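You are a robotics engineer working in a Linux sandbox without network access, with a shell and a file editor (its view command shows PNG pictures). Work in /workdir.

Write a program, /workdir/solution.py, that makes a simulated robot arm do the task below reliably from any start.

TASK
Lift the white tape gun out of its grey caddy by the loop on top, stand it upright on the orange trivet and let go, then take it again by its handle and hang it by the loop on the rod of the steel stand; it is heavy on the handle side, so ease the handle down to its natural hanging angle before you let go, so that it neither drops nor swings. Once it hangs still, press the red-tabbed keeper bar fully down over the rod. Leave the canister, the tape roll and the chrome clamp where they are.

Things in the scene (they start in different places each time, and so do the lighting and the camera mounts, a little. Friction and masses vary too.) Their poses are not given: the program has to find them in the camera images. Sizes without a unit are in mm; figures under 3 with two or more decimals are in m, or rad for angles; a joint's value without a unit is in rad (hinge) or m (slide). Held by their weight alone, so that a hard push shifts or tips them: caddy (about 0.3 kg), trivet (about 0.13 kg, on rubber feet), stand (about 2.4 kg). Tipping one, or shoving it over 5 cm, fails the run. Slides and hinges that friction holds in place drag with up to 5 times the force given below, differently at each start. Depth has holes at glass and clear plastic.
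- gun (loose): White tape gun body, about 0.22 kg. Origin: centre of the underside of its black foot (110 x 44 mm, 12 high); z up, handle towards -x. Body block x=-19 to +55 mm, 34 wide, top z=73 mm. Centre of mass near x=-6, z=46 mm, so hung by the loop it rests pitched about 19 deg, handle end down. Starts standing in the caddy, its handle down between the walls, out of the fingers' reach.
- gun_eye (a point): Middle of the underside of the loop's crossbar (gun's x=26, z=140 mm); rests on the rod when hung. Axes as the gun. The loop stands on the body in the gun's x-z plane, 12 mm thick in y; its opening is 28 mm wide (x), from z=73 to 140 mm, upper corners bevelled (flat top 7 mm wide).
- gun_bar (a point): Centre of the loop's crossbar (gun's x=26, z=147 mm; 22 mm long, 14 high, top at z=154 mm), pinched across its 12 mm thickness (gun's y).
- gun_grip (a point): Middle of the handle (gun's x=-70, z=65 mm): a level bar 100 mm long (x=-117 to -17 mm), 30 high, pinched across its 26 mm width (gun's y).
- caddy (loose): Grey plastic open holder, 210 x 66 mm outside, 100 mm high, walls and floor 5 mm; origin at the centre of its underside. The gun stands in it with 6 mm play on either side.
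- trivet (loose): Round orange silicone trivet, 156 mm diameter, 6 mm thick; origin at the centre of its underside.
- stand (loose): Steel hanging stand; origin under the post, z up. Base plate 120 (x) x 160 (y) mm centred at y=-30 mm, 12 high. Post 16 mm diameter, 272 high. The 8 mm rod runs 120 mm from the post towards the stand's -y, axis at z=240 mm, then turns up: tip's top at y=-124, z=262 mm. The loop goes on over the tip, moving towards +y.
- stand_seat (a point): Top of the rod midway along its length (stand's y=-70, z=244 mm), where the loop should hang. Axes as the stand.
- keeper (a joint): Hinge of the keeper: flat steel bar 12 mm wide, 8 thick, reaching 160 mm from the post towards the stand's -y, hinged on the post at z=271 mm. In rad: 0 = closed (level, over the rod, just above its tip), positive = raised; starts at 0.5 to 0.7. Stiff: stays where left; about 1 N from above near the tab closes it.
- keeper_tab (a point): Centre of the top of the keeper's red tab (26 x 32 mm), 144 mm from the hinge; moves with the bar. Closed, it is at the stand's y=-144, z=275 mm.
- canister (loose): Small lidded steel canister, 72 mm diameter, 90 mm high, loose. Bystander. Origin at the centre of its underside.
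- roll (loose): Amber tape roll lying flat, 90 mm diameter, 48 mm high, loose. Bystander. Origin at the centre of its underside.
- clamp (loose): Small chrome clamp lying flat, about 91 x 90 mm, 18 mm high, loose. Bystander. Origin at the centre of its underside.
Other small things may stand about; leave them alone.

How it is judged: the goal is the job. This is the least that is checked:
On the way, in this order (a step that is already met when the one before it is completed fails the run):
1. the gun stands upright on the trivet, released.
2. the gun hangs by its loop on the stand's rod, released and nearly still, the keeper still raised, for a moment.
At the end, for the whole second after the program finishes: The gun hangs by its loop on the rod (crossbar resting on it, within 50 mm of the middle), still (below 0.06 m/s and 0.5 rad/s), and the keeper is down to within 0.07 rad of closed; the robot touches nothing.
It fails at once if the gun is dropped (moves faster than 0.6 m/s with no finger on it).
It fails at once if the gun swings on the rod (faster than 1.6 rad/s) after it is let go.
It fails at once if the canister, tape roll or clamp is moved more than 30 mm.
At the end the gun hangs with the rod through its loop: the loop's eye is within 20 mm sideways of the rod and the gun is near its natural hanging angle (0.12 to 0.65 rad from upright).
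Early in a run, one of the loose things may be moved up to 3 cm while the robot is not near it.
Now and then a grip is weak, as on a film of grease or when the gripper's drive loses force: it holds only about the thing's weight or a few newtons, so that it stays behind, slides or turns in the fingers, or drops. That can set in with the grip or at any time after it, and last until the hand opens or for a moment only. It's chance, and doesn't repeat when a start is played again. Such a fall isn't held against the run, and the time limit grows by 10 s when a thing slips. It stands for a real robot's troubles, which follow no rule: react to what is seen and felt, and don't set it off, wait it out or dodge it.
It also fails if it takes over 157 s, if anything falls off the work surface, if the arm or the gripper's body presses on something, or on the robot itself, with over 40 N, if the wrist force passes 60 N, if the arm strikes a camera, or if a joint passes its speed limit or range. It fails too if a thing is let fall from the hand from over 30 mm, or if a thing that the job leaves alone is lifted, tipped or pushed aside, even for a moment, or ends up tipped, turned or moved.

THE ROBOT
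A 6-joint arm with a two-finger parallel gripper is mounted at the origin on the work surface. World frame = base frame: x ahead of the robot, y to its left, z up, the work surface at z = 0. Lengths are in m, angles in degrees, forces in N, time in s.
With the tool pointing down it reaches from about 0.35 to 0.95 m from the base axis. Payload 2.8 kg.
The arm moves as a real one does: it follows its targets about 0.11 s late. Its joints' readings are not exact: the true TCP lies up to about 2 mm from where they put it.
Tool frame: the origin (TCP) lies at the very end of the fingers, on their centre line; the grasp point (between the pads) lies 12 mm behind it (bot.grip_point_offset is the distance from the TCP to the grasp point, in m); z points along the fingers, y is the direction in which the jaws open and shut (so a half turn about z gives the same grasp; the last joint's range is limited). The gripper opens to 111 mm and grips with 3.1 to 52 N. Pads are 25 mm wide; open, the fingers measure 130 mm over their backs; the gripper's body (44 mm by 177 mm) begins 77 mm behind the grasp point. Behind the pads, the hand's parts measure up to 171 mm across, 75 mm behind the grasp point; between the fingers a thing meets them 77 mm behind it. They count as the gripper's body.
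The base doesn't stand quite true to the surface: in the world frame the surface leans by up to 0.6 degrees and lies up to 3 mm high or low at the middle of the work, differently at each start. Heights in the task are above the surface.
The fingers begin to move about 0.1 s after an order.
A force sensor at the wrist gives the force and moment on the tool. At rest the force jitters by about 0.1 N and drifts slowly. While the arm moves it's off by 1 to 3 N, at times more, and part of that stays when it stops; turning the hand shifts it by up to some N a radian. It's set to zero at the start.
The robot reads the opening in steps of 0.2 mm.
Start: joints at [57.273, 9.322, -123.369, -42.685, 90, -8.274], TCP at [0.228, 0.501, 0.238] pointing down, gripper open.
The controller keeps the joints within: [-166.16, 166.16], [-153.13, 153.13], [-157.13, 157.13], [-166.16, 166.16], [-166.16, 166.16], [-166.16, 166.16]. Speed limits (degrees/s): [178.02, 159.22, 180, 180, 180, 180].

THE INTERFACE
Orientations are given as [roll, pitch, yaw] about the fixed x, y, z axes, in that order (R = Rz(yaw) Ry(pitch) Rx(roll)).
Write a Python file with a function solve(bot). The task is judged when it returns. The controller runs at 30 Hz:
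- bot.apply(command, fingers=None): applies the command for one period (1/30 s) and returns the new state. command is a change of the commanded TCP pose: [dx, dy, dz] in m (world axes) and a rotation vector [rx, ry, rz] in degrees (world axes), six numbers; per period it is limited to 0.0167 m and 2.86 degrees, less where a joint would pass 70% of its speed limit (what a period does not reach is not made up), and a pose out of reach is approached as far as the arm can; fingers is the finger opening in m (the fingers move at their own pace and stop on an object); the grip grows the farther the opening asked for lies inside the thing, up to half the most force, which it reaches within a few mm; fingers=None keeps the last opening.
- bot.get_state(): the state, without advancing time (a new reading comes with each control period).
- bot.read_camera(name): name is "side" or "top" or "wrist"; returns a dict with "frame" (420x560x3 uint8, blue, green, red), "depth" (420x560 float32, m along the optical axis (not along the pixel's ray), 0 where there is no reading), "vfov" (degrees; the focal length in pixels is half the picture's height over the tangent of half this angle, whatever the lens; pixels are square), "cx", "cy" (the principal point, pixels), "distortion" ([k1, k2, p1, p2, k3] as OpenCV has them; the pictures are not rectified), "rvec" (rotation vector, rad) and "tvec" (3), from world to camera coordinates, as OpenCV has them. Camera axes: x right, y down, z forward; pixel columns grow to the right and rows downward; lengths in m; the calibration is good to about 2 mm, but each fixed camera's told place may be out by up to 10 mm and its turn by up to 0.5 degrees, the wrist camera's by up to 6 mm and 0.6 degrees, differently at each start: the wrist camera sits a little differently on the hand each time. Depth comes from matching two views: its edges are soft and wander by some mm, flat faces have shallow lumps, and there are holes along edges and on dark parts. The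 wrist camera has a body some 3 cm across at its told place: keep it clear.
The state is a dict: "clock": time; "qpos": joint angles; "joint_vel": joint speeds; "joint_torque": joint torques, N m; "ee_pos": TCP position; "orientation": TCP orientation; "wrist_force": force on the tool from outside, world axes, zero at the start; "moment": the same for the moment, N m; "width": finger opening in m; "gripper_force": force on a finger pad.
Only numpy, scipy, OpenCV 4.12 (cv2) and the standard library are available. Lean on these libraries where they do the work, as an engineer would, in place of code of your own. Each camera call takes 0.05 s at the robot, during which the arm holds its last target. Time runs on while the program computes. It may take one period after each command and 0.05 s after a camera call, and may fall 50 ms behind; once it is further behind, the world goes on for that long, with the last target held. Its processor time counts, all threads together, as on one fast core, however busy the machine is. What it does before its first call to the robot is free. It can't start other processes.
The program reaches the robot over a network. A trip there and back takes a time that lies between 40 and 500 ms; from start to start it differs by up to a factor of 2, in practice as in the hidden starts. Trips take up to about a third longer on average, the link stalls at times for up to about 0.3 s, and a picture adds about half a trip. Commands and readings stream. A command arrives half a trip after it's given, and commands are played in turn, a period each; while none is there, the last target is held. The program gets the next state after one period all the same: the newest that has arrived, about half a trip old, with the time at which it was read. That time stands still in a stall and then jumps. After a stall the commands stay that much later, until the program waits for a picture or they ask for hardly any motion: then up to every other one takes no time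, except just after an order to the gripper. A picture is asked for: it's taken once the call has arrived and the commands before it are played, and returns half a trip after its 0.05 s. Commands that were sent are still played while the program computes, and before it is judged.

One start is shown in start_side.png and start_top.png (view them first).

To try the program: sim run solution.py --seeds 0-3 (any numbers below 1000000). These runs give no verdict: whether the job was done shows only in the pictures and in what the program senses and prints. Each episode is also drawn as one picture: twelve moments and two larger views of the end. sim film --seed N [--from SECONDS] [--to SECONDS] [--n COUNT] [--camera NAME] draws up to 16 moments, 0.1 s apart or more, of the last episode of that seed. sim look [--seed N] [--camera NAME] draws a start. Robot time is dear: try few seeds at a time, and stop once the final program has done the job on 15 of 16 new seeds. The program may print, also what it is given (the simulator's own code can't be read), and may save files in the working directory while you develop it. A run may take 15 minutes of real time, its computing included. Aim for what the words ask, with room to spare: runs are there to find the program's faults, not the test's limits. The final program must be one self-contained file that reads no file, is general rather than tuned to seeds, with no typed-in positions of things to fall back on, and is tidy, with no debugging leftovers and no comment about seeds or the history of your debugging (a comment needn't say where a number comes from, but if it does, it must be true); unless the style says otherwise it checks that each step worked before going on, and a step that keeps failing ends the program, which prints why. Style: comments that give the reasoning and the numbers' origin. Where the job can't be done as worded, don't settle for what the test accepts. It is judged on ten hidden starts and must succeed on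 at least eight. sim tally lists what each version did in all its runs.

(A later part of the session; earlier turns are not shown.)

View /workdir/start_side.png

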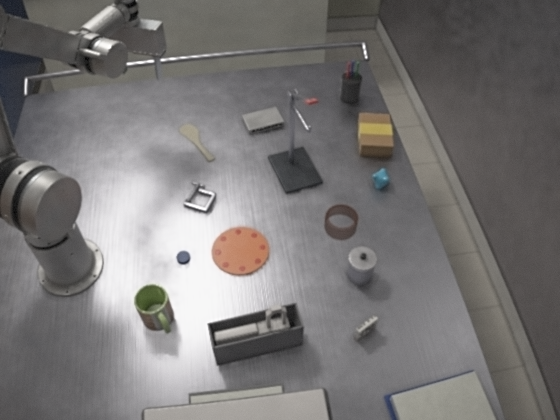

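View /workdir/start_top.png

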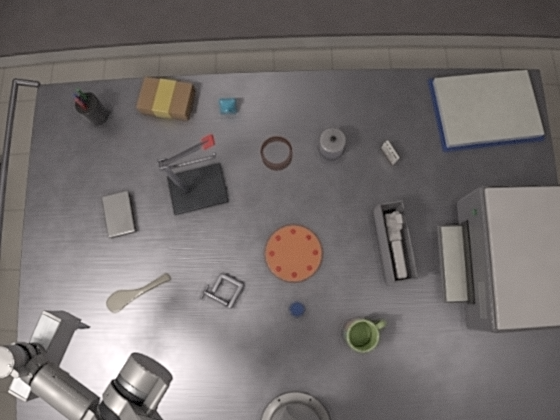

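```bash
cd /workdir; python3 - <<'E'
import re
s=open('solution.py').read()
def sub(a,b):
    global s
    assert a in s,a
    s=s.replace(a,b)
def rep(a,b,new):
    global s
    i=s.index(a); j=s.index(b,i) if b else len(s); s=s[:i]+new+s[j:]
sub("if pitch > 46:","if pitch > 36:"); sub("go to 38 degrees only","go to 30 degrees only"); sub("(38 - pitch)","(30 - pitch)")
rep('''        """A gun on its nose skids''','''        self.set_down(spot, last''','''        """A gun on its nose skids rather than tips: take its handle and turn it halfway with the hand."""
        pinch, pitch = mm(-70, 0, 65), nose_down(gun)
        # The hand's lean towards the loop when it takes the gun, and away from it when it sets it down.
        for forward, back in ((40, 15), (20, 35), (0, 50), (-15, 50)):
            first, last = (Grasp(pointing_down(pinch, tilt=tilt), 0.026, 0.06) for tilt in (pitch - forward, back))
            if grasp_room(gun, first, self.nearby) > 0.003:
                break
        else:
            raise Failure("the gun lies where the hand cannot get at it")
        spot = self.spot_on_trivet(last)
        self.take(gun, first)
        self.arm.move(raised(self.arm.target, 0.02), speed=0.08, limit=12)
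        self.carry(gun, spot @ turned_about(mm(55, 0, 0), (0, pitch - forward - back, 0)) @ first.tool)
''')
s=s.replace("                g = grasp.tool @ inv(view.tool) @ gun\n","")
s="".join(l for l in s.splitlines(True) if not re.search(r'''print\(["'](   |caddy|stand points)''',l))
sub('''            if self.seated(self.arm.target @ held, 3, 0.005):
''','''            if self.seated(self.arm.target @ held, 3, 0.005):
                self.say(f"letting go on the rod at {-nose_down(self.arm.target @ held):.1f} degrees")
''')
sub('''abs(nose_down(gun) - nose_down(last)) < 1:
''','''abs(nose_down(gun) - nose_down(last)) < 1:
                self.say(f"the gun hangs still at {-nose_down(gun):.1f} degrees; the keeper is at {self.keeper:.1f}")
''')
sub('''                return self.say("the gun hangs still on the rod")''','''                return''')
sub('self.say("the keeper is down: done")','self.say("done")')
open('solution.py','w').write(s)
E
./mkdev.sh tf.py; sim run dev.py --seeds 15; cat solution.py | head -c 29000
```

```bash
cd /workdir; tail -c +26000 solution.py | head -c 29500; awk 'length>115{print FILENAME":"NR": "length}' solution.py
```

```text
seed 15: ran (80.98 s, 5.47 s of it while the program computed)
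  peaks (forces smoothed over 0.04 s; joint_speed as a share of its limit): {'wrist_N': 13.44, 'joint_speed': 0.5}
  printed:
      26.3 s  the gun stands on the trivet
      45.6 s  the gun has moved in the fingers
      50.0 s  the gun is turned 96 degrees; tipping it back on its edge
      57.8 s  the gun is turned 98 degrees; tipping it back on its edge
      65.0 s  the gun is turned 93 degrees; tipping it back on its edge
      71.9 s  the gun is turned 94 degrees; tipping it back on its edge
    Stopped: the gun cannot be set down upright.
    /workdir/data/r_179922874924.pkl
seed 15 drawn, picture: /workdir/pics/film_28_15.png
1 run
"""Take the tape gun from its caddy to the trivet, hang it on the stand, close the keeper.

The fixed cameras (10 mm off) only say where to look. Whatever is touched is measured just
before with the wrist camera, by fitting its known shape to the depth picture. After every
release the gun is found afresh and the next step is chosen from where it really is, so the
same loop does the job and recovers from slips.

Poses are 4x4 matrices. Lengths are in m and angles in degrees, except that shapes are written
in mm. Sizes are those of the task description unless a comment says otherwise.
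"""
import cv2
import numpy as np
from scipy.optimize import least_squares
from scipy.spatial import cKDTree
from scipy.spatial.transform import Rotation

inv = np.linalg.inv
norm = np.linalg.norm


class Failure(Exception):
    """The job cannot go on."""


class Setback(Exception):
    """A step did not work, but can be tried again."""


class Dropped(Exception):
    """The gun is no longer between the fingers."""


# ---------------------------------------------------------------- poses and shapes

def mm(*values):
    return np.array(values, float) / 1000


def frame(position=(0, 0, 0), roll=0.0, pitch=0.0, yaw=0.0):
    pose = np.eye(4)
    pose[:3, :3] = Rotation.from_euler("xyz", (roll, pitch, yaw), degrees=True).as_matrix()
    pose[:3, 3] = position
    return pose


def turned_about(point, rotvec):
    """The motion that turns by a rotation vector (degrees) about a point."""
    motion = np.eye(4)
    motion[:3, :3] = Rotation.from_rotvec(rotvec, degrees=True).as_matrix()
    motion[:3, 3] = point - motion[:3, :3] @ point
    return motion


def transform(pose, points):
    return points @ pose[:3, :3].T + pose[:3, 3]


def raised(pose, height):
    return frame((0, 0, height)) @ pose


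def heading(vector):
    return np.degrees(np.arctan2(vector[1], vector[0]))


def lean(pose):
    """Angle between a pose's z axis and the vertical."""
    return np.degrees(np.arccos(np.clip(pose[2, 2], -1, 1)))


def wrapped(angle):
    return (angle + 180) % 360 - 180


def pointing_down(position, yaw=0.0, tilt=0.0):
    """Tool pose with the camera side towards `yaw` and the wrist leaning back from it by `tilt`."""
    return frame(position, 180, -tilt, yaw)


def box(x, y, z, rounding=0):
    """Part of a Shape, from three (low, high) ranges and the radius of its edges, in mm."""
    low, high = mm(x, y, z).T
    return frame((low + high) / 2), (high - low) / 2 - rounding / 1000, rounding / 1000


def strut(start, end, half_width=0, half_depth=0, radius=0):
    """Part of a Shape: a square or round bar between two points, in mm."""
    start, end = mm(start, end)
    along = end - start
    slope = np.degrees(np.arccos(along[2] / norm(along)))
    return (frame((start + end) / 2, 0, slope, heading(along)),
            np.append(mm(half_width, half_depth), norm(along) / 2), radius / 1000)


class Shape:
    """A union of rounded boxes."""

    def __init__(self, *parts):
        poses, halves, radii = zip(*parts)
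        self.poses = np.array(poses)
        self.halves = np.array(halves)[:, None]
        self.radii = np.array(radii)[:, None]

    def distance(self, points, pose=np.eye(4)):
        """Signed distance of points from the surface of the shape placed at `pose`."""
        parts = pose @ self.poses
        excess = np.abs((points - parts[:, None, :3, 3]) @ parts[:, :3, :3]) - self.halves
        signed = norm(np.maximum(excess, 0), axis=2) + np.minimum(excess.max(axis=2), 0)
        return (signed - self.radii).min(axis=0)

    def skin(self, low, high):
        """The points of a 3 mm grid (corners in mm) that lie just under the surface."""
        axes = [np.arange(a, b, 3) / 1000 for a, b in zip(low, high)]
        grid = np.stack(np.meshgrid(*axes), axis=-1).reshape(-1, 3)
        return grid[np.abs(self.distance(grid) + 0.0014) < 0.0015]


# The loop's legs, the side discs and the rounding were measured in wrist depth pictures.
GUN = Shape(box((-55, 55), (-22, 22), (0, 12), 2),       # foot
            box((-19, 55), (-17, 17), (8, 73), 5),       # body
            box((-1, 37), (-20, 20), (26, 63), 3),       # discs on its sides
            box((-117, -17), (-13, 13), (50, 80), 5),    # handle
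            box((3.5, 12), (-6, 6), (70, 134)), box((40, 48.5), (-6, 6), (70, 134)),
            strut((7, 0, 132), (18, 0, 143), 4, 6), strut((45, 0, 132), (34, 0, 143), 4, 6),
            box((15, 37), (-6, 6), (140, 154)))          # crossbar
GUN_SKIN = GUN.skin((-116, -21, 1), (56, 22, 155))
GUN_MIDDLE = mm(-6, 0, 65)

STAND_BARS = [((0, 0, 12), (0, 0, 264), 8),              # post: its ends and its radius
              ((0, 0, 240), (0, -120, 240), 4),          # rod
              ((0, -120, 240), (0, -124, 258), 4)]       # upturned tip
STAND_AXES = Shape(*(strut(start, end) for start, end, _ in STAND_BARS))
STAND_SKIN = Shape(*(strut(start, end, radius=r) for start, end, r in STAND_BARS)).skin((-9, -129, 150), (10, 10, 263))
HINGE = frame(mm(0, 0, 271))
TAB = mm(0, -144, 4)                                     # in the keeper's frame, from the hinge
TRIVET_RADIUS = 0.078


def hand_shape(opening):
    """Envelope of the hand in the tool frame. The wrist's 50 mm radius is a generous guess."""
    inner = opening * 500
    return Shape(box((-13, 13), (inner, inner + 10), (-88, 0)),
                 box((-13, 13), (-inner - 10, -inner), (-88, 0)),
                 box((-22, 22), (-89, 89), (-150, -85)),
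                 strut((65, -6, -160), (65, -6, -165), radius=21),  # camera, with its 6 mm of play
                 strut((0, 0, -180), (0, 0, -280), radius=50))


# ---------------------------------------------------------------- the arm

RATE = 30
JOINT_RANGE = np.array([166.16, 153.13, 157.13, 166.16, 166.16, 166.16])
JOINT_SPEED = np.array([178.02, 159.22, 180, 180, 180, 180])
# Link lengths, fitted to logged joint angles and TCP poses.
SHOULDER, UPPER_ARM, FOREARM, WRIST, TOOL, SIDE_OFFSET = 0.2974, 0.4162, 0.3506, 0.2192, 0.2319, 0.0792
TOOL_AXES = np.array([[0, -1, 0], [0, 0, -1], [1, 0, 0]])


def joint_angles(poses):
    """Inverse kinematics, in the elbow-up posture that the arm starts in. NaN if out of reach."""
    poses = np.reshape(poses, (-1, 4, 4))
    x, y, z = (poses[:, :3, 3] - TOOL * poses[:, :3, 2]).T
    with np.errstate(invalid="ignore"):
        radial = np.sqrt(np.maximum(x ** 2 + y ** 2 - SIDE_OFFSET ** 2, 0))
        q1 = np.arctan2(y, x) - np.arctan2(SIDE_OFFSET, radial)
        wrist = Rotation.from_euler("z", -q1[:, None]) * Rotation.from_matrix(poses[:, :3, :3] @ TOOL_AXES.T)
        slope, q5, minus_q6 = wrist.as_euler("YZY").T
        out, up = radial - WRIST * np.sin(slope), z - SHOULDER - WRIST * np.cos(slope)
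        bend = np.arccos((out ** 2 + up ** 2 - UPPER_ARM ** 2 - FOREARM ** 2) / (2 * UPPER_ARM * FOREARM))
    q2 = np.arctan2(out, up) - np.arctan2(FOREARM * np.sin(bend), UPPER_ARM + FOREARM * np.cos(bend))
    return wrapped(np.degrees(np.column_stack([q1, q2, -bend, slope - q2 - bend, q5, -minus_q6])))


def reachable(poses, margin):
    """Joints `margin` inside their range, and the fourth, which sinks as the hand leans, 0.16 m up."""
    joints = joint_angles(poses)
    q2, q3 = np.radians(joints[:, 1:3].T)
    height = SHOULDER + UPPER_ARM * np.cos(q2) + FOREARM * np.cos(q2 - q3)
    return bool(np.all(np.abs(joints) < JOINT_RANGE - margin) and np.all(height > 0.16))


def between(start, end, count):
    """Poses along a straight move, without its start. The hand spins the way its last joint can."""
    share = np.arange(1, count + 1) / count
    first, last = (Rotation.from_matrix(p[:3, :3]).as_euler("xyz", degrees=True) for p in (start, end))
    change = wrapped(last - first)
    q_first, q_last = joint_angles([start, end])
    spin = (q_last[0] - q_last[5]) - (q_first[0] - q_first[5])     # yaw is about q1 - q6
    if abs(spin - change[2]) > 180:
        change[2] += 360 * np.sign(spin)
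    poses = np.tile(np.eye(4), (count, 1, 1))
    poses[:, :3, :3] = Rotation.from_euler("xyz", first + np.outer(share, change), degrees=True).as_matrix()
    poses[:, :3, 3] = start[:3, 3] + np.outer(share, end[:3, 3] - start[:3, 3])
    return poses


class Arm:
    """Streams smooth moves, and keeps track of the commanded pose, which the robot does not report."""

    def __init__(self, bot):
        self.bot = bot
        self.state = bot.get_state()
        self.target = self.measured()
        self.opening = self.state["width"]
        self.held_width = None       # set while the gun is gripped

    def measured(self):
        return frame(self.state["ee_pos"], *self.state["orientation"])

    def step(self, pose):
        turn = Rotation.from_matrix(pose[:3, :3] @ self.target[:3, :3].T).as_rotvec(degrees=True)
        self.state = self.bot.apply(np.append(pose[:3, 3] - self.target[:3, 3], turn), self.opening)
        self.target = pose
        if self.held_width and self.state["width"] < self.held_width - 0.005:
            self.held_width = None
            raise Dropped("the gun slipped out of the fingers")

    def wait(self, seconds):
        for _ in range(round(seconds * RATE)):
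            self.step(self.target)

    def settle(self):
        """Wait until the readings, which are up to a network trip late, show the move as done."""
        for _ in range(round(1.5 * RATE)):
            self.step(self.target)
            if norm(self.state["ee_pos"] - self.target[:3, 3]) < 0.0006 and norm(self.state["joint_vel"]) < 1.5:
                return

    def move(self, *waypoints, speed=0.3, limit=25.0):
        """Pass through the waypoints. A change of wrist force over `limit` is a collision: back off."""
        path = [self.target]
        for waypoint in waypoints:
            path.extend(between(path[-1], waypoint, max(2, 24 // len(waypoints))))
        path = np.array(path)
        if not reachable(path[1:], margin=0.5):
            raise Failure(f"the arm cannot reach {np.round(path[-1, :3, 3], 3)} from where it is")
        # Time per piece: the controller clips at 70% of a joint's speed and 86 degrees/s of the
        # tool, and what is clipped is lost, so stay at 55% and 75 degrees/s.
        turns = Rotation.from_matrix(path[:, :3, :3])
        turn = (turns[1:] * turns[:-1].inv()).as_rotvec(degrees=True)
        shift = np.diff(path[:, :3, 3], axis=0)
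        joint_time = (np.abs(np.diff(joint_angles(path), axis=0)) / (0.55 * JOINT_SPEED)).max(axis=1)
        times = np.max([norm(shift, axis=1) / speed, norm(turn, axis=1) / min(75, 450 * speed), joint_time], axis=0)
        times = np.append(0, np.cumsum(times + 1e-6))
        # Constant pace, smoothed by a 0.4 s window so that the gun is not jerked in the fingers.
        pace = np.convolve(np.ones(int(times[-1] * RATE) + 1), np.hanning(14)[1:-1])
        place = np.interp(np.cumsum(pace) / pace.sum() * times[-1], times, np.arange(len(path)))
        piece = np.minimum(place.astype(int), len(shift) - 1)
        part = (place - piece)[:, None]
        poses = path[piece]
        poses[:, :3, 3] += part * shift[piece]
        poses[:, :3, :3] = (Rotation.from_rotvec(part * turn[piece], degrees=True) * turns[piece]).as_matrix()
        start_force = self.state["wrist_force"]
        for count, pose in enumerate(poses):
            self.step(pose)
            if norm(self.state["wrist_force"] - start_force) > limit:
                # Retrace 0.8 s of the move: more than the readings can be behind the commands.
                for earlier in poses[max(count - 24, 0):count][::-1]:
                    self.step(earlier)
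                raise Setback("the hand ran into something")

    def touch_down(self, travel, force):
        """Creep down until the wrist feels `force` more from below. Returns whether it did.

        A touch is reported up to 0.7 s late and the arm is stiff (about 8 N/mm, measured), so
        it creeps at 2 mm/s, and then goes back to where the touch was read.
        """
        self.settle()
        readings = []
        for _ in range(5):
            self.step(self.target)
            readings.append(self.state["wrist_force"][2])
        sag = self.target[2, 3] - self.state["ee_pos"][2]
        creep = 0.002 / RATE
        steps = round(travel / creep)
        for count in range(steps + 20):
            self.step(raised(self.target, -creep if count < steps else 0))
            if self.state["wrist_force"][2] - np.mean(readings) > force:
                self.step(raised(self.target, max(self.state["ee_pos"][2] + sag - self.target[2, 3], 0)))
                return True
        return False

    def grip(self, width):
        """Close with full force on a part of known width."""
        self.opening = max(width - 0.012, 0.0)
        widths = []
        for _ in range(3 * RATE):
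            self.step(self.target)
            widths.append(self.state["width"])
            if len(widths) > 6 and widths[-1] < width + 0.004 and np.ptp(widths[-6:]) < 0.0003:
                break
        if abs(widths[-1] - width) > 0.004:
            raise Setback(f"the fingers closed to {widths[-1] * 1000:.0f} mm instead of {width * 1000:.0f} mm")
        self.held_width = widths[-1]

    def slacken(self, force):
        """Grip with only `force`. Measured: 12 N at 0.2 mm inside the width read, and 34 N more per mm."""
        self.opening = self.held_width - 0.0002
        self.wait(1.0)
        self.opening += max(self.state["gripper_force"] - force, 0) / 34000
        self.wait(0.3)

    def release(self, opening, seconds):
        """Let the grip fade first, so that the pads brake whatever settling is left, then open."""
        if self.held_width:
            width, self.held_width = self.held_width, None
            for self.opening in np.linspace(max(self.opening, width - 0.0007), width + 0.0005, round(seconds * RATE)):
                self.step(self.target)
        self.opening = opening
        self.wait(0.5)


# ---------------------------------------------------------------- seeing

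class View:
    """A picture with its pixels placed in the world."""

    ray_cache = {}

    def __init__(self, name, picture, correction=np.eye(4)):
        self.depth = picture["depth"]
        self.hsv = cv2.cvtColor(picture["frame"], cv2.COLOR_BGR2HSV)
        rows, columns = self.depth.shape
        focal = rows / 2 / np.tan(np.radians(picture["vfov"] / 2))
        self.lens = (np.array([[focal, 0, picture["cx"]], [0, focal, picture["cy"]], [0, 0, 1]]),
                     np.asarray(picture["distortion"], float))
        if name not in self.ray_cache:
            pixels = np.indices((columns, rows), dtype=float).T.reshape(-1, 1, 2)
            flat = cv2.undistortPoints(pixels, *self.lens).reshape(rows, columns, 2)
            self.ray_cache[name] = np.dstack([flat, np.ones((rows, columns))])
        self.rays = self.ray_cache[name]
        world_to_camera = frame(np.ravel(picture["tvec"]))
        world_to_camera[:3, :3] = Rotation.from_rotvec(np.ravel(picture["rvec"])).as_matrix()
        self.told = inv(world_to_camera)
        self.camera = self.told @ correction
        self.xyz = transform(self.camera, self.rays * self.depth[..., None])
        self.valid = self.depth > 0
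        self.tool = None             # for the wrist camera: where the hand was

    def points(self):
        """Every other pixel, without those smeared across a depth edge (over 6% in 3 pixels)."""
        filled = np.where(self.valid, self.depth, cv2.medianBlur(self.depth, 3))
        step = cv2.morphologyEx(filled, cv2.MORPH_GRADIENT, np.ones((3, 3), np.uint8))
        return self.xyz[::2, ::2][(self.valid & (step < 0.06 * self.depth))[::2, ::2]]

    def on_level(self, pixels, height):
        """Where the rays through (column, row) pixels meet a level plane."""
        rays = self.rays[pixels[:, 1], pixels[:, 0]] @ self.camera[:3, :3].T
        return self.camera[:3, 3] + rays * ((height - self.camera[2, 3]) / rays[:, 2:])

    def support(self, skin):
        """How many surface points the depth confirms, and their share among those not hidden."""
        local = transform(inv(self.camera), skin)
        local = local[norm(local[:, :2], axis=1) < local[:, 2]]
        if not len(local):
            return 0, 0.0
        pixels = cv2.projectPoints(local, np.zeros(3), np.zeros(3), *self.lens)[0][:, 0].round().astype(int)
        inside = np.all((pixels >= 0) & (pixels < self.depth.shape[::-1]), axis=1)
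        (column, row), expected = pixels[inside].T, local[inside, 2]
        # Outlines wander by some pixels, so a point counts as seen through only if all round it is.
        nearest = cv2.erode(np.where(self.valid, self.depth, 9).astype(np.float32), np.ones((9, 9), np.uint8))
        confirmed = np.sum(np.abs(self.depth[row, column] - expected) < 0.005)
        seen_through = np.sum(self.valid[row, column] & (nearest[row, column] > expected + 0.008))
        return confirmed, confirmed / max(confirmed + seen_through, 1)


def mount_error(view, tool):
    """Shift (tool frame) of the wrist camera from its told place, from the open hand in its picture.

    The body's front face is at x = 22 mm, the pads are symmetric in y, and the body's outline
    is at z = -95 mm (measured after a calibration from many views, which this matches to 1 mm).
    """
    points, lens = transform(inv(tool), view.xyz), transform(inv(tool), view.camera[:3, 3])
    x, y, z = np.moveaxis(points, -1, 0)
    dx = 0.022 - np.median(x[view.valid & (z < -0.098) & (np.abs(y) < 0.035)])
    pads = view.valid & (np.abs(z + 0.025) < 0.015) & (np.abs(x + dx) < 0.007) & (np.abs(y) < 0.07)
    dy = -(np.median(y[pads & (y < 0)]) + np.median(y[pads & (y > 0)])) / 2
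    columns = np.arange(220, 340)                                  # between the fingers
    outline = (view.valid & (view.depth < 0.12))[:, columns].argmax(axis=0)
    sight = points[outline, columns] - lens
    dz = -0.095 - np.median(lens[2] + sight[:, 2] / sight[:, 0] * (0.022 - dx - lens[0]))
    error = np.array([dx, dy, dz])
    if not norm(error) < 0.012:
        raise Failure("the wrist camera does not show the hand where it should be")
    return error


def fit(shape, points, pose, free, pivot, scales=(0.004, 0.002, 0.001)):
    """Refine a pose so that the shape's surface lies on the points near it.

    `free` picks among the shape's own x, y, z and turns about them (0 to 5) at `pivot`. Each
    pass reaches 4 times its scale; the last is at the depth noise and ignores neighbouring things.
    """
    def moved(values):
        change = np.zeros(6)
        change[free] = values
        return pose @ frame(change[:3] / 1000) @ turned_about(pivot, change[3:])

    for scale in scales:
        near = points[np.abs(shape.distance(points, pose)) < 4 * scale]
        if len(near) < 20:
            break
        near = near[::len(near) // 500 + 1]
        # The faint pull towards the start holds still whatever the points leave open.
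        result = least_squares(lambda v: np.append(shape.distance(near, moved(v)) / scale, 0.03 * v),
                               np.zeros(len(free)), loss="cauchy", max_nfev=20, ftol=1e-4)
        pose = moved(result.x)
    return pose


def around(points, centre, radius):
    return points[norm(points[:, :len(centre)] - centre, axis=1) < radius]


CELL = 0.005


def height_map(points, centre, half_cells):
    """Highest point in each cell of a square round `centre`; NaN where nothing was seen."""
    cells = np.round((points[:, :2] - centre[:2]) / CELL).astype(int) + half_cells
    inside = np.all((cells >= 0) & (cells <= 2 * half_cells), axis=1)
    heights = np.full((2 * half_cells + 1,) * 2, np.nan, np.float32)
    np.fmax.at(heights, tuple(cells[inside].T), points[inside, 2])
    return heights


def template(points, count):
    """What a thing looks like from above: samples of its top, and of the free rim round it.

    The highest few are counted twice more, as they (the loop) tell its front from its back.
    """
    heights = height_map(points, np.zeros(2), 30)
    covered = np.isfinite(heights).astype(np.uint8)
    rim = cv2.dilate(covered, np.ones((7, 7), np.uint8)) - cv2.dilate(covered, np.ones((5, 5), np.uint8))
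    top = np.column_stack([(np.argwhere(covered) - 30) * CELL, heights[covered > 0]])
    rim = (np.argwhere(rim) - 30) * CELL
    pick = np.random.default_rng(0).permutation
    peak = top[np.argsort(top[:, 2])[-count // 10:]]
    return np.vstack([pick(top)[:count], peak, peak]), pick(rim)[:count // 2]


def match(points, centre, radius, pattern, tolerance, yaw_step):
    """Best place of a template within `radius` of `centre`: its score (0 to 1) and level pose."""
    top, rim = pattern
    reach, border = round(radius / CELL), 32
    heights = height_map(points, centre, reach + border)
    heights = np.where(np.isnan(heights), cv2.dilate(np.nan_to_num(heights), np.ones((3, 3), np.uint8)), heights)
    windows = np.lib.stride_tricks.sliding_window_view(heights, (2 * reach + 1,) * 2)
    best = 0.0, np.eye(4)
    for yaw in range(0, 360, yaw_step):
        spin = frame(yaw=yaw)[:2, :2]
        on_top, on_rim = (windows[tuple((np.round(p[:, :2] @ spin.T / CELL).astype(int) + border).T)]
                          for p in (top, rim))
        score = (0.75 * (np.abs(on_top - top[:, 2, None, None].astype(np.float32)) < tolerance).mean(axis=0)
                 + 0.25 * (on_rim < np.median(top[:, 2]) / 2).mean(axis=0))
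        if score.max() > best[0]:
            cell = np.array(np.unravel_index(score.argmax(), score.shape)) - reach
            best = score.max(), frame(np.append(centre[:2] + cell * CELL, 0), yaw=yaw)
    return best


def resting(least_score, **angles):
    """A way to lie: the gun turned so, 4 mm up (between table and trivet), and its template."""
    pose = frame(**angles) @ frame(-GUN_MIDDLE)
    pose = raised(pose, 0.004 - transform(pose, GUN_SKIN)[:, 2].min())
    return pose, template(transform(pose, GUN_SKIN), 80), least_score


# In the open the gun scores about 0.8, between the caddy's walls 0.55. On its side it is flat
# enough to score 0.55 on any box, so more is asked there.
RESTING = [resting(0.4),
           resting(0.65, roll=93), resting(0.65, roll=-93),        # on the foot's edge and a disc
           resting(0.55, pitch=90),                                # on its nose
           resting(0.4, pitch=-25), resting(0.4, pitch=-50)]       # its foot caught on the caddy's rim


def level(top):
    """Measure the top camera's heights from the table it sees; its errors shift them by up to 15 mm."""
    points = top.xyz[top.valid]
    table = points[(np.abs(points[:, 2]) < 0.03) & (norm(points[:, :2], axis=1) < 0.8)][::20]
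    plane = np.linalg.lstsq(np.column_stack([table[:, :2], np.ones(len(table))]), table[:, 2], rcond=None)[0]
    top.xyz[..., 2] -= top.xyz[..., :2] @ plane[:2] + plane[2]


def rough_caddy(points):
    """Centre of the caddy. The top camera blurs it into a block 85 mm high with a 140 mm peak."""
    block = np.mgrid[-105:105:4, -35:35:4, 85:86].reshape(3, -1).T
    peak = np.mgrid[50:65:4, -4:5:4, 140:141].reshape(3, -1).T
    pattern = template(np.vstack([block, peak]) / 1000, 50)
    score, pose = match(points, np.array([0.6, 0.0]), 0.45, pattern, 0.022, 10)    # all that is in reach ahead
    if score < 0.5:
        raise Failure("the caddy is not to be seen")
    return pose[:3, 3]


def rough_stand(points, hand):
    """Middle of the stand's top: the densest patch at its height, away from the arm (base to `hand`)."""
    high = points[(points[:, 2] > 0.235) & (points[:, 2] < 0.39) & (norm(points[:, :2], axis=1) < 0.95)]
    high = high[(cKDTree(np.linspace((0, 0), hand[:2], 20)).query(high[:, :2])[0] > 0.18) & (high[:, 0] > 0)]
    neighbours = cKDTree(high[:, :2]).query_ball_point(high[:, :2], 0.08, return_length=True)
    if neighbours.max(initial=0) < 15:
        raise Failure("the stand is not to be seen")
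    top = around(high, high[neighbours.argmax(), :2], 0.16)
    return np.append(np.percentile(top[:, :2], (5, 95), axis=0).mean(axis=0), 0.28)


def find_trivet(view, near=None):
    """Centre of the trivet's top, from a circle fitted to what is seen of its orange rim, or None."""
    height = view.xyz[..., 2]
    hue, saturation, _ = cv2.split(view.hsv)                       # hue 0 to 180: orange is 11, the dots 6
    orange = ((hue <= 16) | (hue >= 176)) & (saturation > 70) & view.valid & (np.abs(height) < 0.025)
    centre, radius = (np.zeros(2), 0.95) if near is None else (near[:2], TRIVET_RADIUS + 0.06)
    orange &= norm(view.xyz[..., :2] - centre, axis=2) < radius
    orange = cv2.morphologyEx(orange.astype(np.uint8), cv2.MORPH_CLOSE, np.ones((5, 5), np.uint8))
    outlines = cv2.findContours(orange, cv2.RETR_EXTERNAL, cv2.CHAIN_APPROX_NONE)[0]
    if not outlines:
        return None
    if near is None:
        outlines = [max(outlines, key=cv2.contourArea)]
        orange = cv2.drawContours(np.zeros_like(orange), outlines, 0, 1, cv2.FILLED)
    surface = np.median(height[(orange > 0) & view.valid])
    # An edge beside something high, or beside the picture's border, is not the trivet's own.
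    hiding = np.pad((view.valid & (height > 0.03))[1:-1, 1:-1], 1, constant_values=True)
    hiding = cv2.dilate(hiding.astype(np.uint8), np.ones((11, 11), np.uint8))
    pixels = np.vstack(outlines)[:, 0]
    rim = view.on_level(pixels[hiding[pixels[:, 1], pixels[:, 0]] == 0], surface)[:, :2]
    if len(rim) < 50:
        return None
    result = least_squares(lambda c: norm(rim - c, axis=1) - TRIVET_RADIUS,
                           rim.mean(axis=0) if near is None else near[:2], loss="cauchy", f_scale=0.003)
    return np.append(result.x, surface) if np.mean(np.abs(result.fun) < 0.004) > 0.5 else None


def best_gun(view, points, guesses, free=(0, 1, 2, 3, 4, 5), least=150):
    """Fit the gun from each guess and return the pose that the picture bears out best, or None.

    At `least` that many skin points must be confirmed; a clear view confirms 400 to 1500.
    """
    best_count, best = least, None
    for guess in guesses:
        pose = fit(GUN, around(points, transform(guess, GUN_MIDDLE), 0.15), guess, list(free), GUN_MIDDLE)
        skin = transform(pose, GUN_SKIN)
        count, share = view.support(skin)
        if share > 0.88 and count > best_count and skin[:, 2].min() > -0.01:    # not sunk in the table
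            best_count, best = count, pose
            if share > 0.98 and count > 350:
                break
    return best


def without_walls(points, gun):
    """Below the caddy's rim, keep only what is over the gun's top: a wall could pass for one of its faces."""
    x, y, z = transform(inv(gun), points).T
    return points[(z > 0.102) | ((z > 0.06) & (np.abs(y) < 0.019) & (x > -0.111) & (x < 0.048))]


def loose_gun(view, points, guess):
    """The pose of the gun at rest near `guess`, or None. Unless it clearly leans, it is taken as level."""
    if lean(guess) > 5:
        return best_gun(view, points, [guess], least=350)
    points = without_walls(points, guess)
    upright = best_gun(view, points, [guess], free=(0, 1, 2, 5), least=350)
    leaning = best_gun(view, points, [guess if upright is None else upright], least=350)
    return leaning if upright is None or (leaning is not None and lean(leaning) > 5) else upright


def search_gun(view, points, near, radius):
    """The gun's pose, from no more than a place to search in, or None."""
    points = points[points[:, 2] < 0.19]                           # not the rod and keeper above it
    for rest, pattern, least_score in RESTING:
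        score, place = match(points, near, radius, pattern, 0.01, 5)
        gun = loose_gun(view, points, place @ rest) if score > least_score else None
        if gun is not None:
            return gun
    return None


def guess_stand(points, near):
    """A first pose of the bare stand: the post is alone at 200 mm, the raised keeper above 300 mm."""
    points = around(points, near[:2], 0.18)
    post, keeper = points[np.abs(points[:, 2] - 0.2) < 0.025], points[np.abs(points[:, 2] - 0.345) < 0.045]
    if min(len(post), len(keeper)) < 8:
        return None
    post = np.median(post, axis=0) * (1, 1, 0)
    return frame(post, yaw=heading(np.median(keeper, axis=0) - post) + 90)


def fit_stand(view, points, stand):
    """Refine the stand's pose on the rod and the post just under it. None if it is not there.

    The bars are too thin for the depth to show their roundness, and a surface could be fitted
    on either side of their points. So these are pushed away from the camera by 0.9 of the
    radius, onto the axes, and the axes are fitted.
    """
    seat = mm(0, -70, 240)
    points = around(points, transform(stand, seat), 0.13)
    points = points[norm(points - transform(stand, HINGE[:3, 3]), axis=1) > 0.025]      # the hinge's bracket
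    points = points[points[:, 2] < stand[2, 3] + 0.262]
```

```text
many skin points must be confirmed; a clear view confirms 400 to 1500.
    """
    best_count, best = least, None
    for guess in guesses:
        pose = fit(GUN, around(points, transform(guess, GUN_MIDDLE), 0.15), guess, list(free), GUN_MIDDLE)
        skin = transform(pose, GUN_SKIN)
        count, share = view.support(skin)
        if share > 0.88 and count > best_count and skin[:, 2].min() > -0.01:    # not sunk in the table
            best_count, best = count, pose
            if share > 0.98 and count > 350:
                break
    return best


def without_walls(points, gun):
    """Below the caddy's rim, keep only what is over the gun's top: a wall could pass for one of its faces."""
    x, y, z = transform(inv(gun), points).T
    return points[(z > 0.102) | ((z > 0.06) & (np.abs(y) < 0.019) & (x > -0.111) & (x < 0.048))]


def loose_gun(view, points, guess):
    """The pose of the gun at rest near `guess`, or None. Unless it clearly leans, it is taken as level."""
    if lean(guess) > 5:
        return best_gun(view, points, [guess], least=350)
    points = without_walls(points, guess)
    upright = best_gun(view, points, [guess], free=(0, 1, 2, 5), least=350)
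    leaning = best_gun(view, points, [guess if upright is None else upright], least=350)
    return leaning if upright is None or (leaning is not None and lean(leaning) > 5) else upright


def search_gun(view, points, near, radius):
    """The gun's pose, from no more than a place to search in, or None."""
    points = points[points[:, 2] < 0.19]                           # not the rod and keeper above it
    for rest, pattern, least_score in RESTING:
        score, place = match(points, near, radius, pattern, 0.01, 5)
        gun = loose_gun(view, points, place @ rest) if score > least_score else None
        if gun is not None:
            return gun
    return None


def guess_stand(points, near):
    """A first pose of the bare stand: the post is alone at 200 mm, the raised keeper above 300 mm."""
    points = around(points, near[:2], 0.18)
    post, keeper = points[np.abs(points[:, 2] - 0.2) < 0.025], points[np.abs(points[:, 2] - 0.345) < 0.045]
    if min(len(post), len(keeper)) < 8:
        return None
    post = np.median(post, axis=0) * (1, 1, 0)
    return frame(post, yaw=heading(np.median(keeper, axis=0) - post) + 90)


def fit_stand(view, points, stand):
    """Refine the stand's pose on the rod and the post just under it. None if it is not there.

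    The bars are too thin for the depth to show their roundness, and a surface could be fitted
    on either side of their points. So these are pushed away from the camera by 0.9 of the
    radius, onto the axes, and the axes are fitted.
    """
    seat = mm(0, -70, 240)
    points = around(points, transform(stand, seat), 0.13)
    points = points[norm(points - transform(stand, HINGE[:3, 3]), axis=1) > 0.025]      # the hinge's bracket
    points = points[points[:, 2] < stand[2, 3] + 0.262]                                 # the keeper
    on_post = norm(points[:, :2] - stand[:2, 3], axis=1, keepdims=True) < 0.018
    away = (points - view.camera[:3, 3]) * np.where(on_post, (1, 1, 0), 1)
    points = points + 0.9 * np.where(on_post, 0.008, 0.004) * away / norm(away, axis=1, keepdims=True)
    stand = fit(STAND_AXES, points, stand, [0, 1, 2, 5], seat, scales=(0.005, 0.003))
    count, share = view.support(transform(stand, STAND_SKIN))
    return stand if count > 40 and share > 0.7 else None


def keeper_angle(points, stand):
    """From the top of the bar's outer third, 4 mm above its axis. None if that is not seen."""
    x, y, z = transform(inv(stand @ HINGE), points).T
    radius = np.hypot(y, z)
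    outer = (np.abs(x) < 0.01) & (y < 0) & (z > -0.005) & (radius > 0.11) & (radius < 0.155)
    if outer.sum() < 20:
        return None
    return np.degrees(np.median(np.arctan2(z, -y)[outer] - TAB[2] / radius[outer]))


# ---------------------------------------------------------------- the job

PINCH = mm(0, 0, -11.5)      # the grasp point, in the tool frame


class Grasp:
    """A way to hold the gun: where the pinch is in the gun's frame, the width there, the opening."""

    def __init__(self, pinch, width, opening):
        self.tool = pinch @ frame(-PINCH)
        self.width, self.opening = width, opening

    def slipped(self, held):
        """Whether the gun, at `held` in the tool frame, has turned or slid more than a fit is ever off."""
        slide = transform(inv(held), PINCH) - transform(self.tool, PINCH)
        return lean(self.tool @ held) > 5 or norm(slide) > 0.004


# 4 mm deeper than the crossbar's centre, so that the bevels add to the pads' hold against turning.
# The tilted ones are for a gun that leans.
LOOP_GRASPS = [Grasp(frame(mm(26, 0, 143), pitch=tilt) @ pointing_down((0, 0, 0), yaw), 0.012, 0.05)
               for tilt in (0, 25, 50) for yaw in (0, 180)]
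# On the handle's front half: 39 mm from the centre of mass instead of its middle's 64 mm, for that
# much less torque on the pads. The camera faces the loop, to see gun and rod together, and leaning
# back keeps it 25 mm off the tab.
HANDLE_GRASP = Grasp(pointing_down(mm(-45, 0, 62), tilt=20), 0.026, 0.06)

# Hung, the 8 mm rod lies in the corner between the loop's flat top and its front bevel. The
# centre of mass is then below the rod at atan(33.5 / 90), a little over the 19 degrees given.
ROD_IN_LOOP = mm(27.5, 0, 136)
HANG_ANGLE = 20.4
# For threading, the tip (236 to 262 mm) is centred on the opening's straight part (73 to 130 mm).
THREAD_IN_LOOP = mm(26, 0, 93)


def nose_down(gun):
    """The gun's pitch: positive with the handle up."""
    return -np.degrees(np.arctan2(gun[2, 0], gun[2, 2]))


def clearance(shape, poses, points):
    """Room round a shape over several poses. The nearest 3 points may be stray depth readings."""
    room = np.min([shape.distance(points, pose) for pose in poses], axis=0)
    return np.sort(np.append(room, [1.0] * 4))[3]


def grasp_room(gun, grasp, obstacles):
    """Room for the hand on its way down to a grasp; negative if the arm cannot get there."""
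    poses = [raised(gun @ grasp.tool, height) for height in (0, 0.05, 0.1, 0.15, 0.2, 0.25)]
    return clearance(hand_shape(grasp.opening), poses, obstacles) if reachable(poses[:4], 6) else -1.0


class Job:
    def __init__(self, bot):
        self.bot, self.arm = bot, Arm(bot)
        top, wrist = (View(name, bot.read_camera(name)) for name in ("top", "wrist"))
        self.mount = inv(self.arm.target) @ wrist.told             # as told, in the tool frame
        self.correction = frame(self.mount[:3, :3].T @ mount_error(wrist, self.arm.target))
        level(top)
        points = top.xyz[top.valid]
        self.trivet = find_trivet(top)
        if self.trivet is None:
            raise Failure("the trivet is not to be seen")
        self.caddy = rough_caddy(points)
        self.stand_top = rough_stand(points, self.arm.target[:3, 3])
        self.stand = self.keeper = None
        # Things to keep clear of. The arm itself starts outside this circle round the trivet.
        clutter = around(points, self.trivet[:2], 0.33)
        self.clutter = clutter[(clutter[:, 2] > 0.03) & (clutter[:, 2] < 0.2)]
        self.nearby = None                                         # from the last search for the gun

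    def say(self, text):
        print(f"{self.arm.state['clock']:6.1f} s  {text}")

    # ---- moving the empty hand

    def viewpoint(self, target, distance, yaw, tilt=0.0):
        """Tool pose that puts `target` just above the picture's middle, clear of the fingers."""
        pose = pointing_down((0, 0, 0), yaw, tilt)
        return frame(target - transform(pose @ self.mount, np.array([0, -0.1, 1]) * distance)) @ pose

    def keeper_pose(self, angle):
        return self.stand @ HINGE @ frame(roll=-angle)

    def stand_outline(self):
        """Points along the post, the rod and the keeper."""
        bars = [np.linspace(mm(*start), mm(*end), 20) for start, end, _ in STAND_BARS]
        keeper = transform(self.keeper_pose(self.keeper), np.linspace(mm(0, 0, 0), mm(0, -170, 0), 40))
        return np.vstack([transform(self.stand, np.vstack(bars)), keeper])

    def safe_height(self, start, end):
        """For the TCP: over the keeper (380 mm) within the hand's half width of it, else over the gun."""
        way = np.linspace(start[:2, 3], end[:2, 3], 20)
        spots = [self.stand_top] if self.stand is None else self.stand_outline()
        gap = min(norm(way - spot[:2], axis=1).min() for spot in spots)
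        return 0.42 if gap < 0.12 else 0.2

    def travel(self, goal):
        height = self.safe_height(self.arm.target, goal)
        ends = [raised(pose, max(height - pose[2, 3], 0)) for pose in (self.arm.target, goal)]
        if not reachable(between(*ends, 20), 2):                   # too near the base: swing wide
            middle = between(*ends, 2)[0]
            middle[:2, 3] *= 0.5 / norm(middle[:2, 3])
            ends.insert(1, middle)
        self.arm.move(*ends, goal)

    # ---- looking

    def look(self):
        """A wrist picture, and its points above the table that are not the hand's own."""
        self.arm.wait(0.2)                                         # the arm is 0.11 s behind
        view = View("wrist", self.bot.read_camera("wrist"), self.correction)
        view.tool = view.told @ inv(self.mount)
        self.arm.wait(1 / RATE)
        points = view.points()
        points = points[points[:, 2] > 0.012]
        x, y, z = np.abs(transform(inv(view.tool), points) + mm(0, 0, 92)).T   # from the fingers' root
        fingers = (x < 0.017) & (z < 0.1) & (np.abs(y - self.arm.state["width"] / 2 - 0.005) < 0.009)
        body = (x < 0.028) & (z < 0.032)
        return view, points[~fingers & ~body]

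    def update_trivet(self, view):
        trivet = find_trivet(view, self.trivet)
        if trivet is not None:
            self.trivet = trivet

    def survey_gun(self, near, radius):
        """Find the gun, however it lies: first within `radius` of `near`, then farther in and out."""
        self.arm.opening = 0.11
        for shift, distance, radius in ((0, 0.4, radius), (-0.13, 0.45, 0.2), (0.1, 0.45, 0.2)):
            target = np.append(near[:2] * (1 + shift / norm(near[:2])), 0.05)
            pose = self.viewpoint(target, distance, heading(near))
            pose[:2, 3] *= max(0.42 / norm(pose[:2, 3]), 1)        # keep within the elbow's range
            self.travel(raised(pose, max(self.safe_height(pose, pose) - pose[2, 3], 0)))
            view, points = self.look()
            gun = search_gun(view, points, target, radius)
            if gun is not None:
                others = points[(GUN.distance(points, gun) > 0.012) & (points[:, 2] > 0.02)]
                self.nearby = np.vstack([others[::3], self.stand_outline()])
                self.update_trivet(view)
                return gun
        raise Failure("the gun is not to be found")

    def check_hand(self, grasp, walls=False):
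        """A picture, its points, and the gun's pose in the tool frame.

        Between flat pads it can only slide, or turn about their axis.
        """
        pinch = transform(grasp.tool, PINCH)
        for _ in range(2):
            view, points = self.look()
            guesses = [view.tool @ inv(grasp.tool) @ turned_about(pinch, (0, turn, 0))
                       for turn in (0, -18, *range(12, 100, 12))]
            gun = best_gun(view, without_walls(points, guesses[0]) if walls else points, guesses, free=(0, 1, 2, 4))
            if gun is not None:
                return view, points, inv(view.tool) @ gun
        if self.arm.state["gripper_force"] < 1:                    # slackened fingers do not snap shut
            raise Dropped("the gun is gone from the fingers")
        raise Failure("the fingers hold something, but the gun is not to be made out in them")

    def survey_stand(self, bare):
        """Measure stand and keeper from the robot's side, where the keeper does not hide the rod.

        While it is `bare` of the gun it is found from scratch, as it may have been moved.
        """
        self.arm.opening = 0.11
        for tilt in (35, 42, 28):
            if self.stand is None:
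                self.travel(self.viewpoint(self.stand_top, 0.36, heading(self.stand_top), tilt))
            else:
                self.travel(self.viewpoint(self.stand_top, 0.3, self.hang_yaw(), tilt))
            view, points = self.look()
            stand = guess_stand(points, self.stand_top) if bare else self.stand
            stand = None if stand is None else fit_stand(view, points, stand)
            keeper = None if stand is None else keeper_angle(points, stand)
            if keeper is not None:
                self.stand, self.keeper, self.stand_top = stand, keeper, transform(stand, mm(0, -70, 270))
                return view, points
        raise Failure("the stand is not to be made out")

    # ---- taking and setting down

    def take(self, gun, grasp):
        """Look again from close by, then go in and grip. Returns where the gun was."""
        self.travel(raised(gun @ grasp.tool, 0.06 if grasp in LOOP_GRASPS else 0.11))
        gun = loose_gun(*self.look(), gun)
        if gun is None:
            raise Setback("the gun is not where it was")
        self.arm.opening = grasp.opening
        self.arm.move(raised(gun @ grasp.tool, 0.035), speed=0.15)
        self.arm.move(gun @ grasp.tool, speed=0.06, limit=10)
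        self.arm.grip(grasp.width)
        return gun

    def let_go(self, opening, seconds=0.4):
        self.arm.release(opening, seconds)
        self.arm.move(self.arm.target @ frame((0, 0, -0.06)), speed=0.12)

    def swivel(self, edge, rotvec, pressed=False):
        """Tip the gun about an edge that is down, letting it turn between the slackened pads.

        The arc ends 3 mm high, as the gun does not turn exactly about the pinch. If `pressed`,
        it runs 2 to 6 mm low instead: the pads slide, and their drag keeps the edge from skidding.
        """
        self.arm.slacken(6)
        tool = self.arm.target
        pinch = transform(tool, PINCH)
        rises = np.linspace(-0.002, -0.006, 12) if pressed else np.linspace(0, 0.003, 12)
        self.arm.move(*(frame(transform(turned_about(edge, rotvec * share), pinch) - pinch) @ raised(tool, rise)
                        for share, rise in zip(np.linspace(0, 1, 12), rises)), speed=0.07, limit=25 if pressed else 15)

    def lower(self, spot, held):
        """Bring the foot down on `spot`. A gun that has turned lands on an edge and is tipped back."""
        pitch = nose_down(self.arm.target @ held)
        if abs(pitch) < 6:
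            self.arm.move(raised(spot, 0.003) @ inv(held), speed=0.05, limit=10)
        else:
            self.say(f"the gun is turned {pitch:.0f} degrees; tipping it back on its edge")
            edge = mm(55 * np.sign(pitch), 0, 0)
            tool = spot @ turned_about(edge, (0, pitch, 0)) @ inv(held)
            self.arm.move(raised(tool, np.clip(self.arm.target[2, 3] - tool[2, 3], 0.001, 0.03)), speed=0.15)
            self.arm.move(raised(tool, 0.001), speed=0.04, limit=10)
            if pitch > 36:
                # The pinch is over the edge. If the gun did not turn, the rest of the arc would
                # drive its handle into the palm: go to 30 degrees only, and let the caller look.
                return self.swivel(transform(spot, edge), (30 - pitch) * spot[:3, 1], pressed=True)
            self.swivel(transform(spot, edge), -pitch * spot[:3, 1])
        self.arm.touch_down(0.008, 1.5)

    def set_down(self, spot, grasp, held):
        """Stand the gun on `spot`, and let go only once it is seen to be upright and down."""
        for _ in range(4):
            try:
                self.lower(spot, held)
            except Setback as reason:
                self.say(reason)
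            _, _, held = self.check_hand(grasp)
            gun = self.arm.target @ held
            if lean(gun) < 6 and gun[2, 3] < spot[2, 3] + 0.005:
                return self.let_go(grasp.opening)
        raise Failure("the gun cannot be set down upright")

    def raise_from_side(self, gun):
        """Pinch across the loop's legs, so that the pads' axis is that of the turn, and tip the gun up."""
        pinch = transform(gun, mm(26, 0, 112)) + mm(0, 0, 5)       # 5 mm high: fingertips off the table
        grasp = self.pick_grasp(gun, [Grasp(inv(gun) @ pointing_down(pinch, heading(gun[:, 0]) + side), 0.045, 0.07)
                                      for side in (90, -90)])
        gun = self.take(gun, grasp)
        axis = np.cross(gun[:3, 2], (0, 0, 1))
        self.swivel(transform(gun, mm(26, -22 * np.sign(gun[2, 1]), 0)), axis / norm(axis) * lean(gun))
        self.arm.touch_down(0.008, 1.5)
        self.let_go(grasp.opening)

    def pick_grasp(self, gun, grasps):
        """Of the grasps that leave the hand 3 mm of room, the one with it most upright and least twisted."""
        grasps = [grasp for grasp in grasps if grasp_room(gun, grasp, self.nearby) > 0.003]
        if not grasps:
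            raise Failure("the gun lies where the hand cannot get at it")
        return min(grasps, key=lambda grasp: abs(joint_angles(gun @ grasp.tool)[0, 5]) - 8 * lean(gun @ grasp.tool))

    # ---- to the trivet

    def spot_on_trivet(self, grasp):
        """Upright pose on the trivet, turned so that there is room to take the gun by the handle.

        Pointing at the base, the handle may be too near for the elbow's range; elsewhere the
        caddy or the stand may be in the way. Of the turns with 30 mm of room, the least is taken.
        """
        obstacles = around(np.vstack([self.clutter, self.nearby]), self.trivet[:2], 0.27)[::3]
        options = []
        for turn in range(-150, 151, 15):
            spot = frame(self.trivet, yaw=heading(self.trivet) + turn)
            room = min(clearance(GUN, [spot], obstacles), grasp_room(spot, grasp, obstacles),
                       grasp_room(spot, HANDLE_GRASP, obstacles), 0.03)
            options.append((room - abs(turn) * 5e-5, spot))
        score, spot = max(options, key=lambda option: option[0])
        if score < 0:
            raise Failure("there is no room to stand the gun on the trivet")
        return spot

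    def carry(self, gun, tool):
        """Bring the gun from `gun` to 50 mm above the hand pose `tool` on the trivet."""
        arm = self.arm
        # Over the caddy's 100 mm, with 40 mm more in case the gun slides and turns in the fingers.
        # By the stand there is no room for that, nor for turning: come away low and straight first.
        by_stand = self.safe_height(gun, arm.target) > 0.3
        height = 0.05 if by_stand else 0.14
        arm.move(raised(arm.target, height - 0.02), speed=0.15, limit=12)
        if by_stand:
            arm.move(frame((self.trivet - gun[:3, 3]) * (1, 1, 0)) @ arm.target, speed=0.15, limit=12)
        arm.move(raised(tool, height), speed=0.25)
        arm.move(raised(tool, 0.05), speed=0.2)

    def carry_by_loop(self, gun):
        grasp = self.pick_grasp(gun, LOOP_GRASPS)
        spot = self.spot_on_trivet(grasp)
        gun = self.take(gun, grasp)
        # Check the hold while a fall would still be harmless.
        self.arm.move(raised(self.arm.target, 0.02), speed=0.08, limit=12)
        _, _, held = self.check_hand(grasp, walls=True)
        if grasp.slipped(held) and lean(gun) < 5:
            self.lower(gun, held)
            self.arm.release(grasp.opening, 0.4)
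            raise Setback("the gun has moved in the fingers")
        self.carry(gun, spot @ grasp.tool)
        view, _, held = self.check_hand(grasp)
        self.update_trivet(view)
        if norm(self.trivet - spot[:3, 3]) > 0.015:                # it has been moved: plan again
            spot = self.spot_on_trivet(grasp)
        spot[:3, 3] = self.trivet
        self.arm.move(raised(spot, 0.045) @ grasp.tool, speed=0.15)
        self.set_down(spot, grasp, held)

    def carry_from_nose(self, gun):
        """A gun on its nose skids rather than tips: take its handle and turn it halfway with the hand."""
        pinch, pitch = mm(-70, 0, 65), nose_down(gun)
        # The hand's lean towards the loop when it takes the gun, and away from it when it sets it down.
        for forward, back in ((40, 15), (20, 35), (0, 50), (-15, 50)):
            first, last = (Grasp(pointing_down(pinch, tilt=tilt), 0.026, 0.06) for tilt in (pitch - forward, back))
            if grasp_room(gun, first, self.nearby) > 0.003:
                break
        else:
            raise Failure("the gun lies where the hand cannot get at it")
        spot = self.spot_on_trivet(last)
        self.take(gun, first)
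        self.arm.move(raised(self.arm.target, 0.02), speed=0.08, limit=12)
        self.carry(gun, spot @ turned_about(mm(55, 0, 0), (0, pitch - forward - back, 0)) @ first.tool)
        self.set_down(spot, last, self.check_hand(last)[2])

    def stands_on_trivet(self, gun):
        """The foot's corners are 59 mm from its centre, which leaves 19 mm on the trivet."""
        return lean(gun) < 5 and norm(gun[:2, 3] - self.trivet[:2]) < 0.019

    # ---- onto the rod

    def hang_yaw(self):
        """The gun hangs across the rod, its handle on the robot's side."""
        across = self.stand[:3, 0]
        return heading(across * np.sign(across @ self.stand[:3, 3]))

    def on_rod(self, y, point, pitch=0.0):
        """The gun's pose with its `point` on the rod's axis at the stand's y (mm), handle down by `pitch`."""
        return frame(transform(self.stand, mm(0, y, 240)), 0, -pitch, self.hang_yaw()) @ frame(-point)

    def rod_at_loop(self, gun):
        """The stand's y (mm) of the loop, and the rod's axis there in the gun's frame."""
        y = transform(inv(self.stand) @ gun, ROD_IN_LOOP)[1] * 1000
        return y, transform(inv(gun) @ self.stand, mm(0, y, 240))

    def threaded(self, gun):
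        """Whether the loop is past the tip, with the rod in its opening."""
        y, (x, _, z) = self.rod_at_loop(gun)
        return -118 < y < -15 and 0.01 < x < 0.042 and 0.073 < z < 0.144

    def firm_hold(self):
        """As check_hand, for the handle, but the gun must still be as it was taken."""
        view, points, held = self.check_hand(HANDLE_GRASP)
        if HANDLE_GRASP.slipped(held):
            raise Setback("the gun has moved in the fingers")
        return view, points, held

    def thread(self, gun):
        """Lift the gun from where it stands and pass the loop, upright, over the tip."""
        arm = self.arm
        arm.move(raised(arm.target, 0.02), speed=0.08)
        _, _, held = self.firm_hold()
        # With the loop 26 mm short of the tip, the camera sees both in one picture, and its own
        # error drops out of the 10 mm of play that the rod has on either side.
        before_tip = self.on_rod(-160, THREAD_IN_LOOP)
        if self.safe_height(gun, gun) > 0.3:                       # it stands under the stand's reach
            gun = frame(np.append(self.trivet[:2], gun[2, 3]), yaw=self.hang_yaw())
            arm.move(raised(gun, 0.03) @ inv(held), speed=0.15, limit=10)
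        arm.move(raised(gun, before_tip[2, 3] - gun[2, 3]) @ inv(held), speed=0.2)
        arm.move(self.on_rod(-185, THREAD_IN_LOOP) @ inv(held), before_tip @ inv(held), speed=0.2)
        view, points, held = self.firm_hold()
        stand = fit_stand(view, points[GUN.distance(points, view.tool @ held) > 0.008], self.stand)
        if stand is None:
            raise Setback("the rod is not where it was")
        self.stand = stand
        arm.move(self.on_rod(-145, THREAD_IN_LOOP) @ inv(held), speed=0.06)
        # Slowly past the tip, where about 7 N would rock the stand; then to the middle, 10 mm high.
        arm.move(self.on_rod(-105, THREAD_IN_LOOP) @ inv(held), speed=0.035, limit=5)
        arm.move(self.on_rod(-70, mm(26, 0, 126)) @ inv(held), speed=0.08, limit=6)

    def put_back(self, spot, held):
        """Take the gun back to where it stood, for a fresh grip, first off the rod's line if it is there."""
        arm = self.arm
        if norm(transform(arm.target, PINCH) - transform(spot @ HANDLE_GRASP.tool, PINCH)) > 0.05:
            y = transform(inv(self.stand), arm.target[:3, 3])[1]
            arm.move(frame(self.stand[:3, 1] * min(-0.185 - y, 0)) @ arm.target, speed=0.06, limit=8)
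            above = spot @ HANDLE_GRASP.tool
            arm.move(raised(above, arm.target[2, 3] - above[2, 3]), speed=0.15)
            _, _, held = self.check_hand(HANDLE_GRASP)
        self.set_down(spot, HANDLE_GRASP, held)

    def ease_down(self, held):
        """Turn the gun about the rod to its hanging angle, the crossbar 3 mm clear, and seat it."""
        gun = self.arm.target @ held
        y, _ = self.rod_at_loop(gun)
        if y < -100:                                               # still beside the tip: clear it first
            self.arm.move(frame(self.stand[:3, 1] * (-100 - y) / 1000) @ self.arm.target, speed=0.035, limit=6)
            y = -100
        # The arm has no range to follow a gun that has turned far in the fingers: let that one
        # swivel back, carried by the rod.
        turned = nose_down(HANDLE_GRASP.tool @ held)
        back = turned if turned > 8 else 0.0
        if back:
            self.arm.slacken(13)                                   # half: the pads may be slippery
        pinch = transform(inv(held), PINCH)
        self.arm.move(*(raised(self.on_rod(y + (-70 - y) * share, ROD_IN_LOOP, pitch), 0.003)
                        @ turned_about(pinch, (0, back * share, 0)) @ inv(held)
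                        for share, pitch in zip(np.linspace(0, 1, 6), np.linspace(-nose_down(gun), HANG_ANGLE, 6))),
                      speed=0.06, limit=8)
        self.arm.touch_down(0.007, 1.2)

    def seated(self, gun, angle, distance):
        """Whether the gun is within `angle` of its hanging angle and `distance` of resting on the rod."""
        y, rod = self.rod_at_loop(gun)
        return abs(y + 70) < 45 and norm(rod - ROD_IN_LOOP) < distance and abs(nose_down(gun) + HANG_ANGLE) < angle

    def hang(self, gun):
        spot = self.take(gun, HANDLE_GRASP)
        try:
            self.thread(spot)
        except Setback as reason:
            self.say(reason)
        _, _, held = self.check_hand(HANDLE_GRASP)
        if not self.threaded(self.arm.target @ held):
            self.put_back(spot, held)
            raise Setback("the loop did not get onto the rod; the gun is back on its foot")
        for _ in range(3):
            try:
                self.ease_down(held)
            except Setback as reason:
                self.say(reason)
            _, _, held = self.check_hand(HANDLE_GRASP)
            # The gun swings at about 9 rad/s per rad, so 3 degrees off gives under 0.5 rad/s.
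            if self.seated(self.arm.target @ held, 3, 0.005):
                self.say(f"letting go on the rod at {-nose_down(self.arm.target @ held):.1f} degrees")
                return self.let_go(HANDLE_GRASP.opening, seconds=1.2)
        raise Failure("the gun cannot be seated on the rod")

    def hangs_still(self):
        """Measure the stand again. True once the gun is seen at rest on the rod, False if it is not there."""
        view, points = self.survey_stand(bare=False)
        guesses = [self.on_rod(y, ROD_IN_LOOP, HANG_ANGLE + swing) for y in (-70, -100) for swing in (0, -15, 15)]
        last, misses = None, 0
        for _ in range(30):
            gun = best_gun(view, points, guesses)
            if gun is None or not self.threaded(gun):
                gun, misses = None, misses + 1
                if misses == 3:
                    return False
            elif self.seated(gun, 8, 0.008) and last is not None and abs(nose_down(gun) - nose_down(last)) < 1:
                self.say(f"the gun hangs still at {-nose_down(gun):.1f} degrees; the keeper is at {self.keeper:.1f}")
                return True
            last = gun
            view, points = self.look()
        raise Failure("the gun does not come to rest on the rod")

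    def press_keeper(self):
        """Press the tab with the shut fingertips; the hand turns with the keeper so that they don't slide."""
        arm = self.arm

        def on_tab(angle, gap=0.0):
            yaw = self.hang_yaw() - heading(self.stand[:, 0])
            return self.keeper_pose(angle) @ pointing_down(TAB + (0, 0, gap), yaw)

        arm.opening = 0.0
        self.travel(on_tab(self.keeper, 0.05))
        arm.move(on_tab(self.keeper, 0.008), speed=0.1)
        # The hinge drags with up to 5 N. Stop 1.5 degrees (4 mm) short and find the end stop by feel.
        arm.move(*(on_tab(angle) for angle in np.linspace(self.keeper, 1.5, 8)), speed=0.05, limit=15)
        arm.touch_down(0.009, 6)
        arm.move(on_tab(0, 0.06), speed=0.1)

    # ---- the whole

    def get_gun_hung(self):
        """Do whatever the gun's place calls for next, until it hangs. Without mishap: two rounds."""
        near, radius, stood = self.caddy, 0.08, False
        for _ in range(8):
            gun = self.survey_gun(near, radius)
            if not stood and self.stands_on_trivet(gun):
                self.say("the gun stands on the trivet")
                stood = True
            on_side = abs(gun[2, 1]) > 0.7
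            to_hang = stood and lean(gun) < 5 and grasp_room(gun, HANDLE_GRASP, self.nearsolution.py:133: 119
solution.py:243: 116
solution.py:307: 118
solution.py:770: 116
solution.py:826: 119
solution.py:862: 116
solution.py:875: 116
solution.py:1028: 116
solution.py:1071: 117
```

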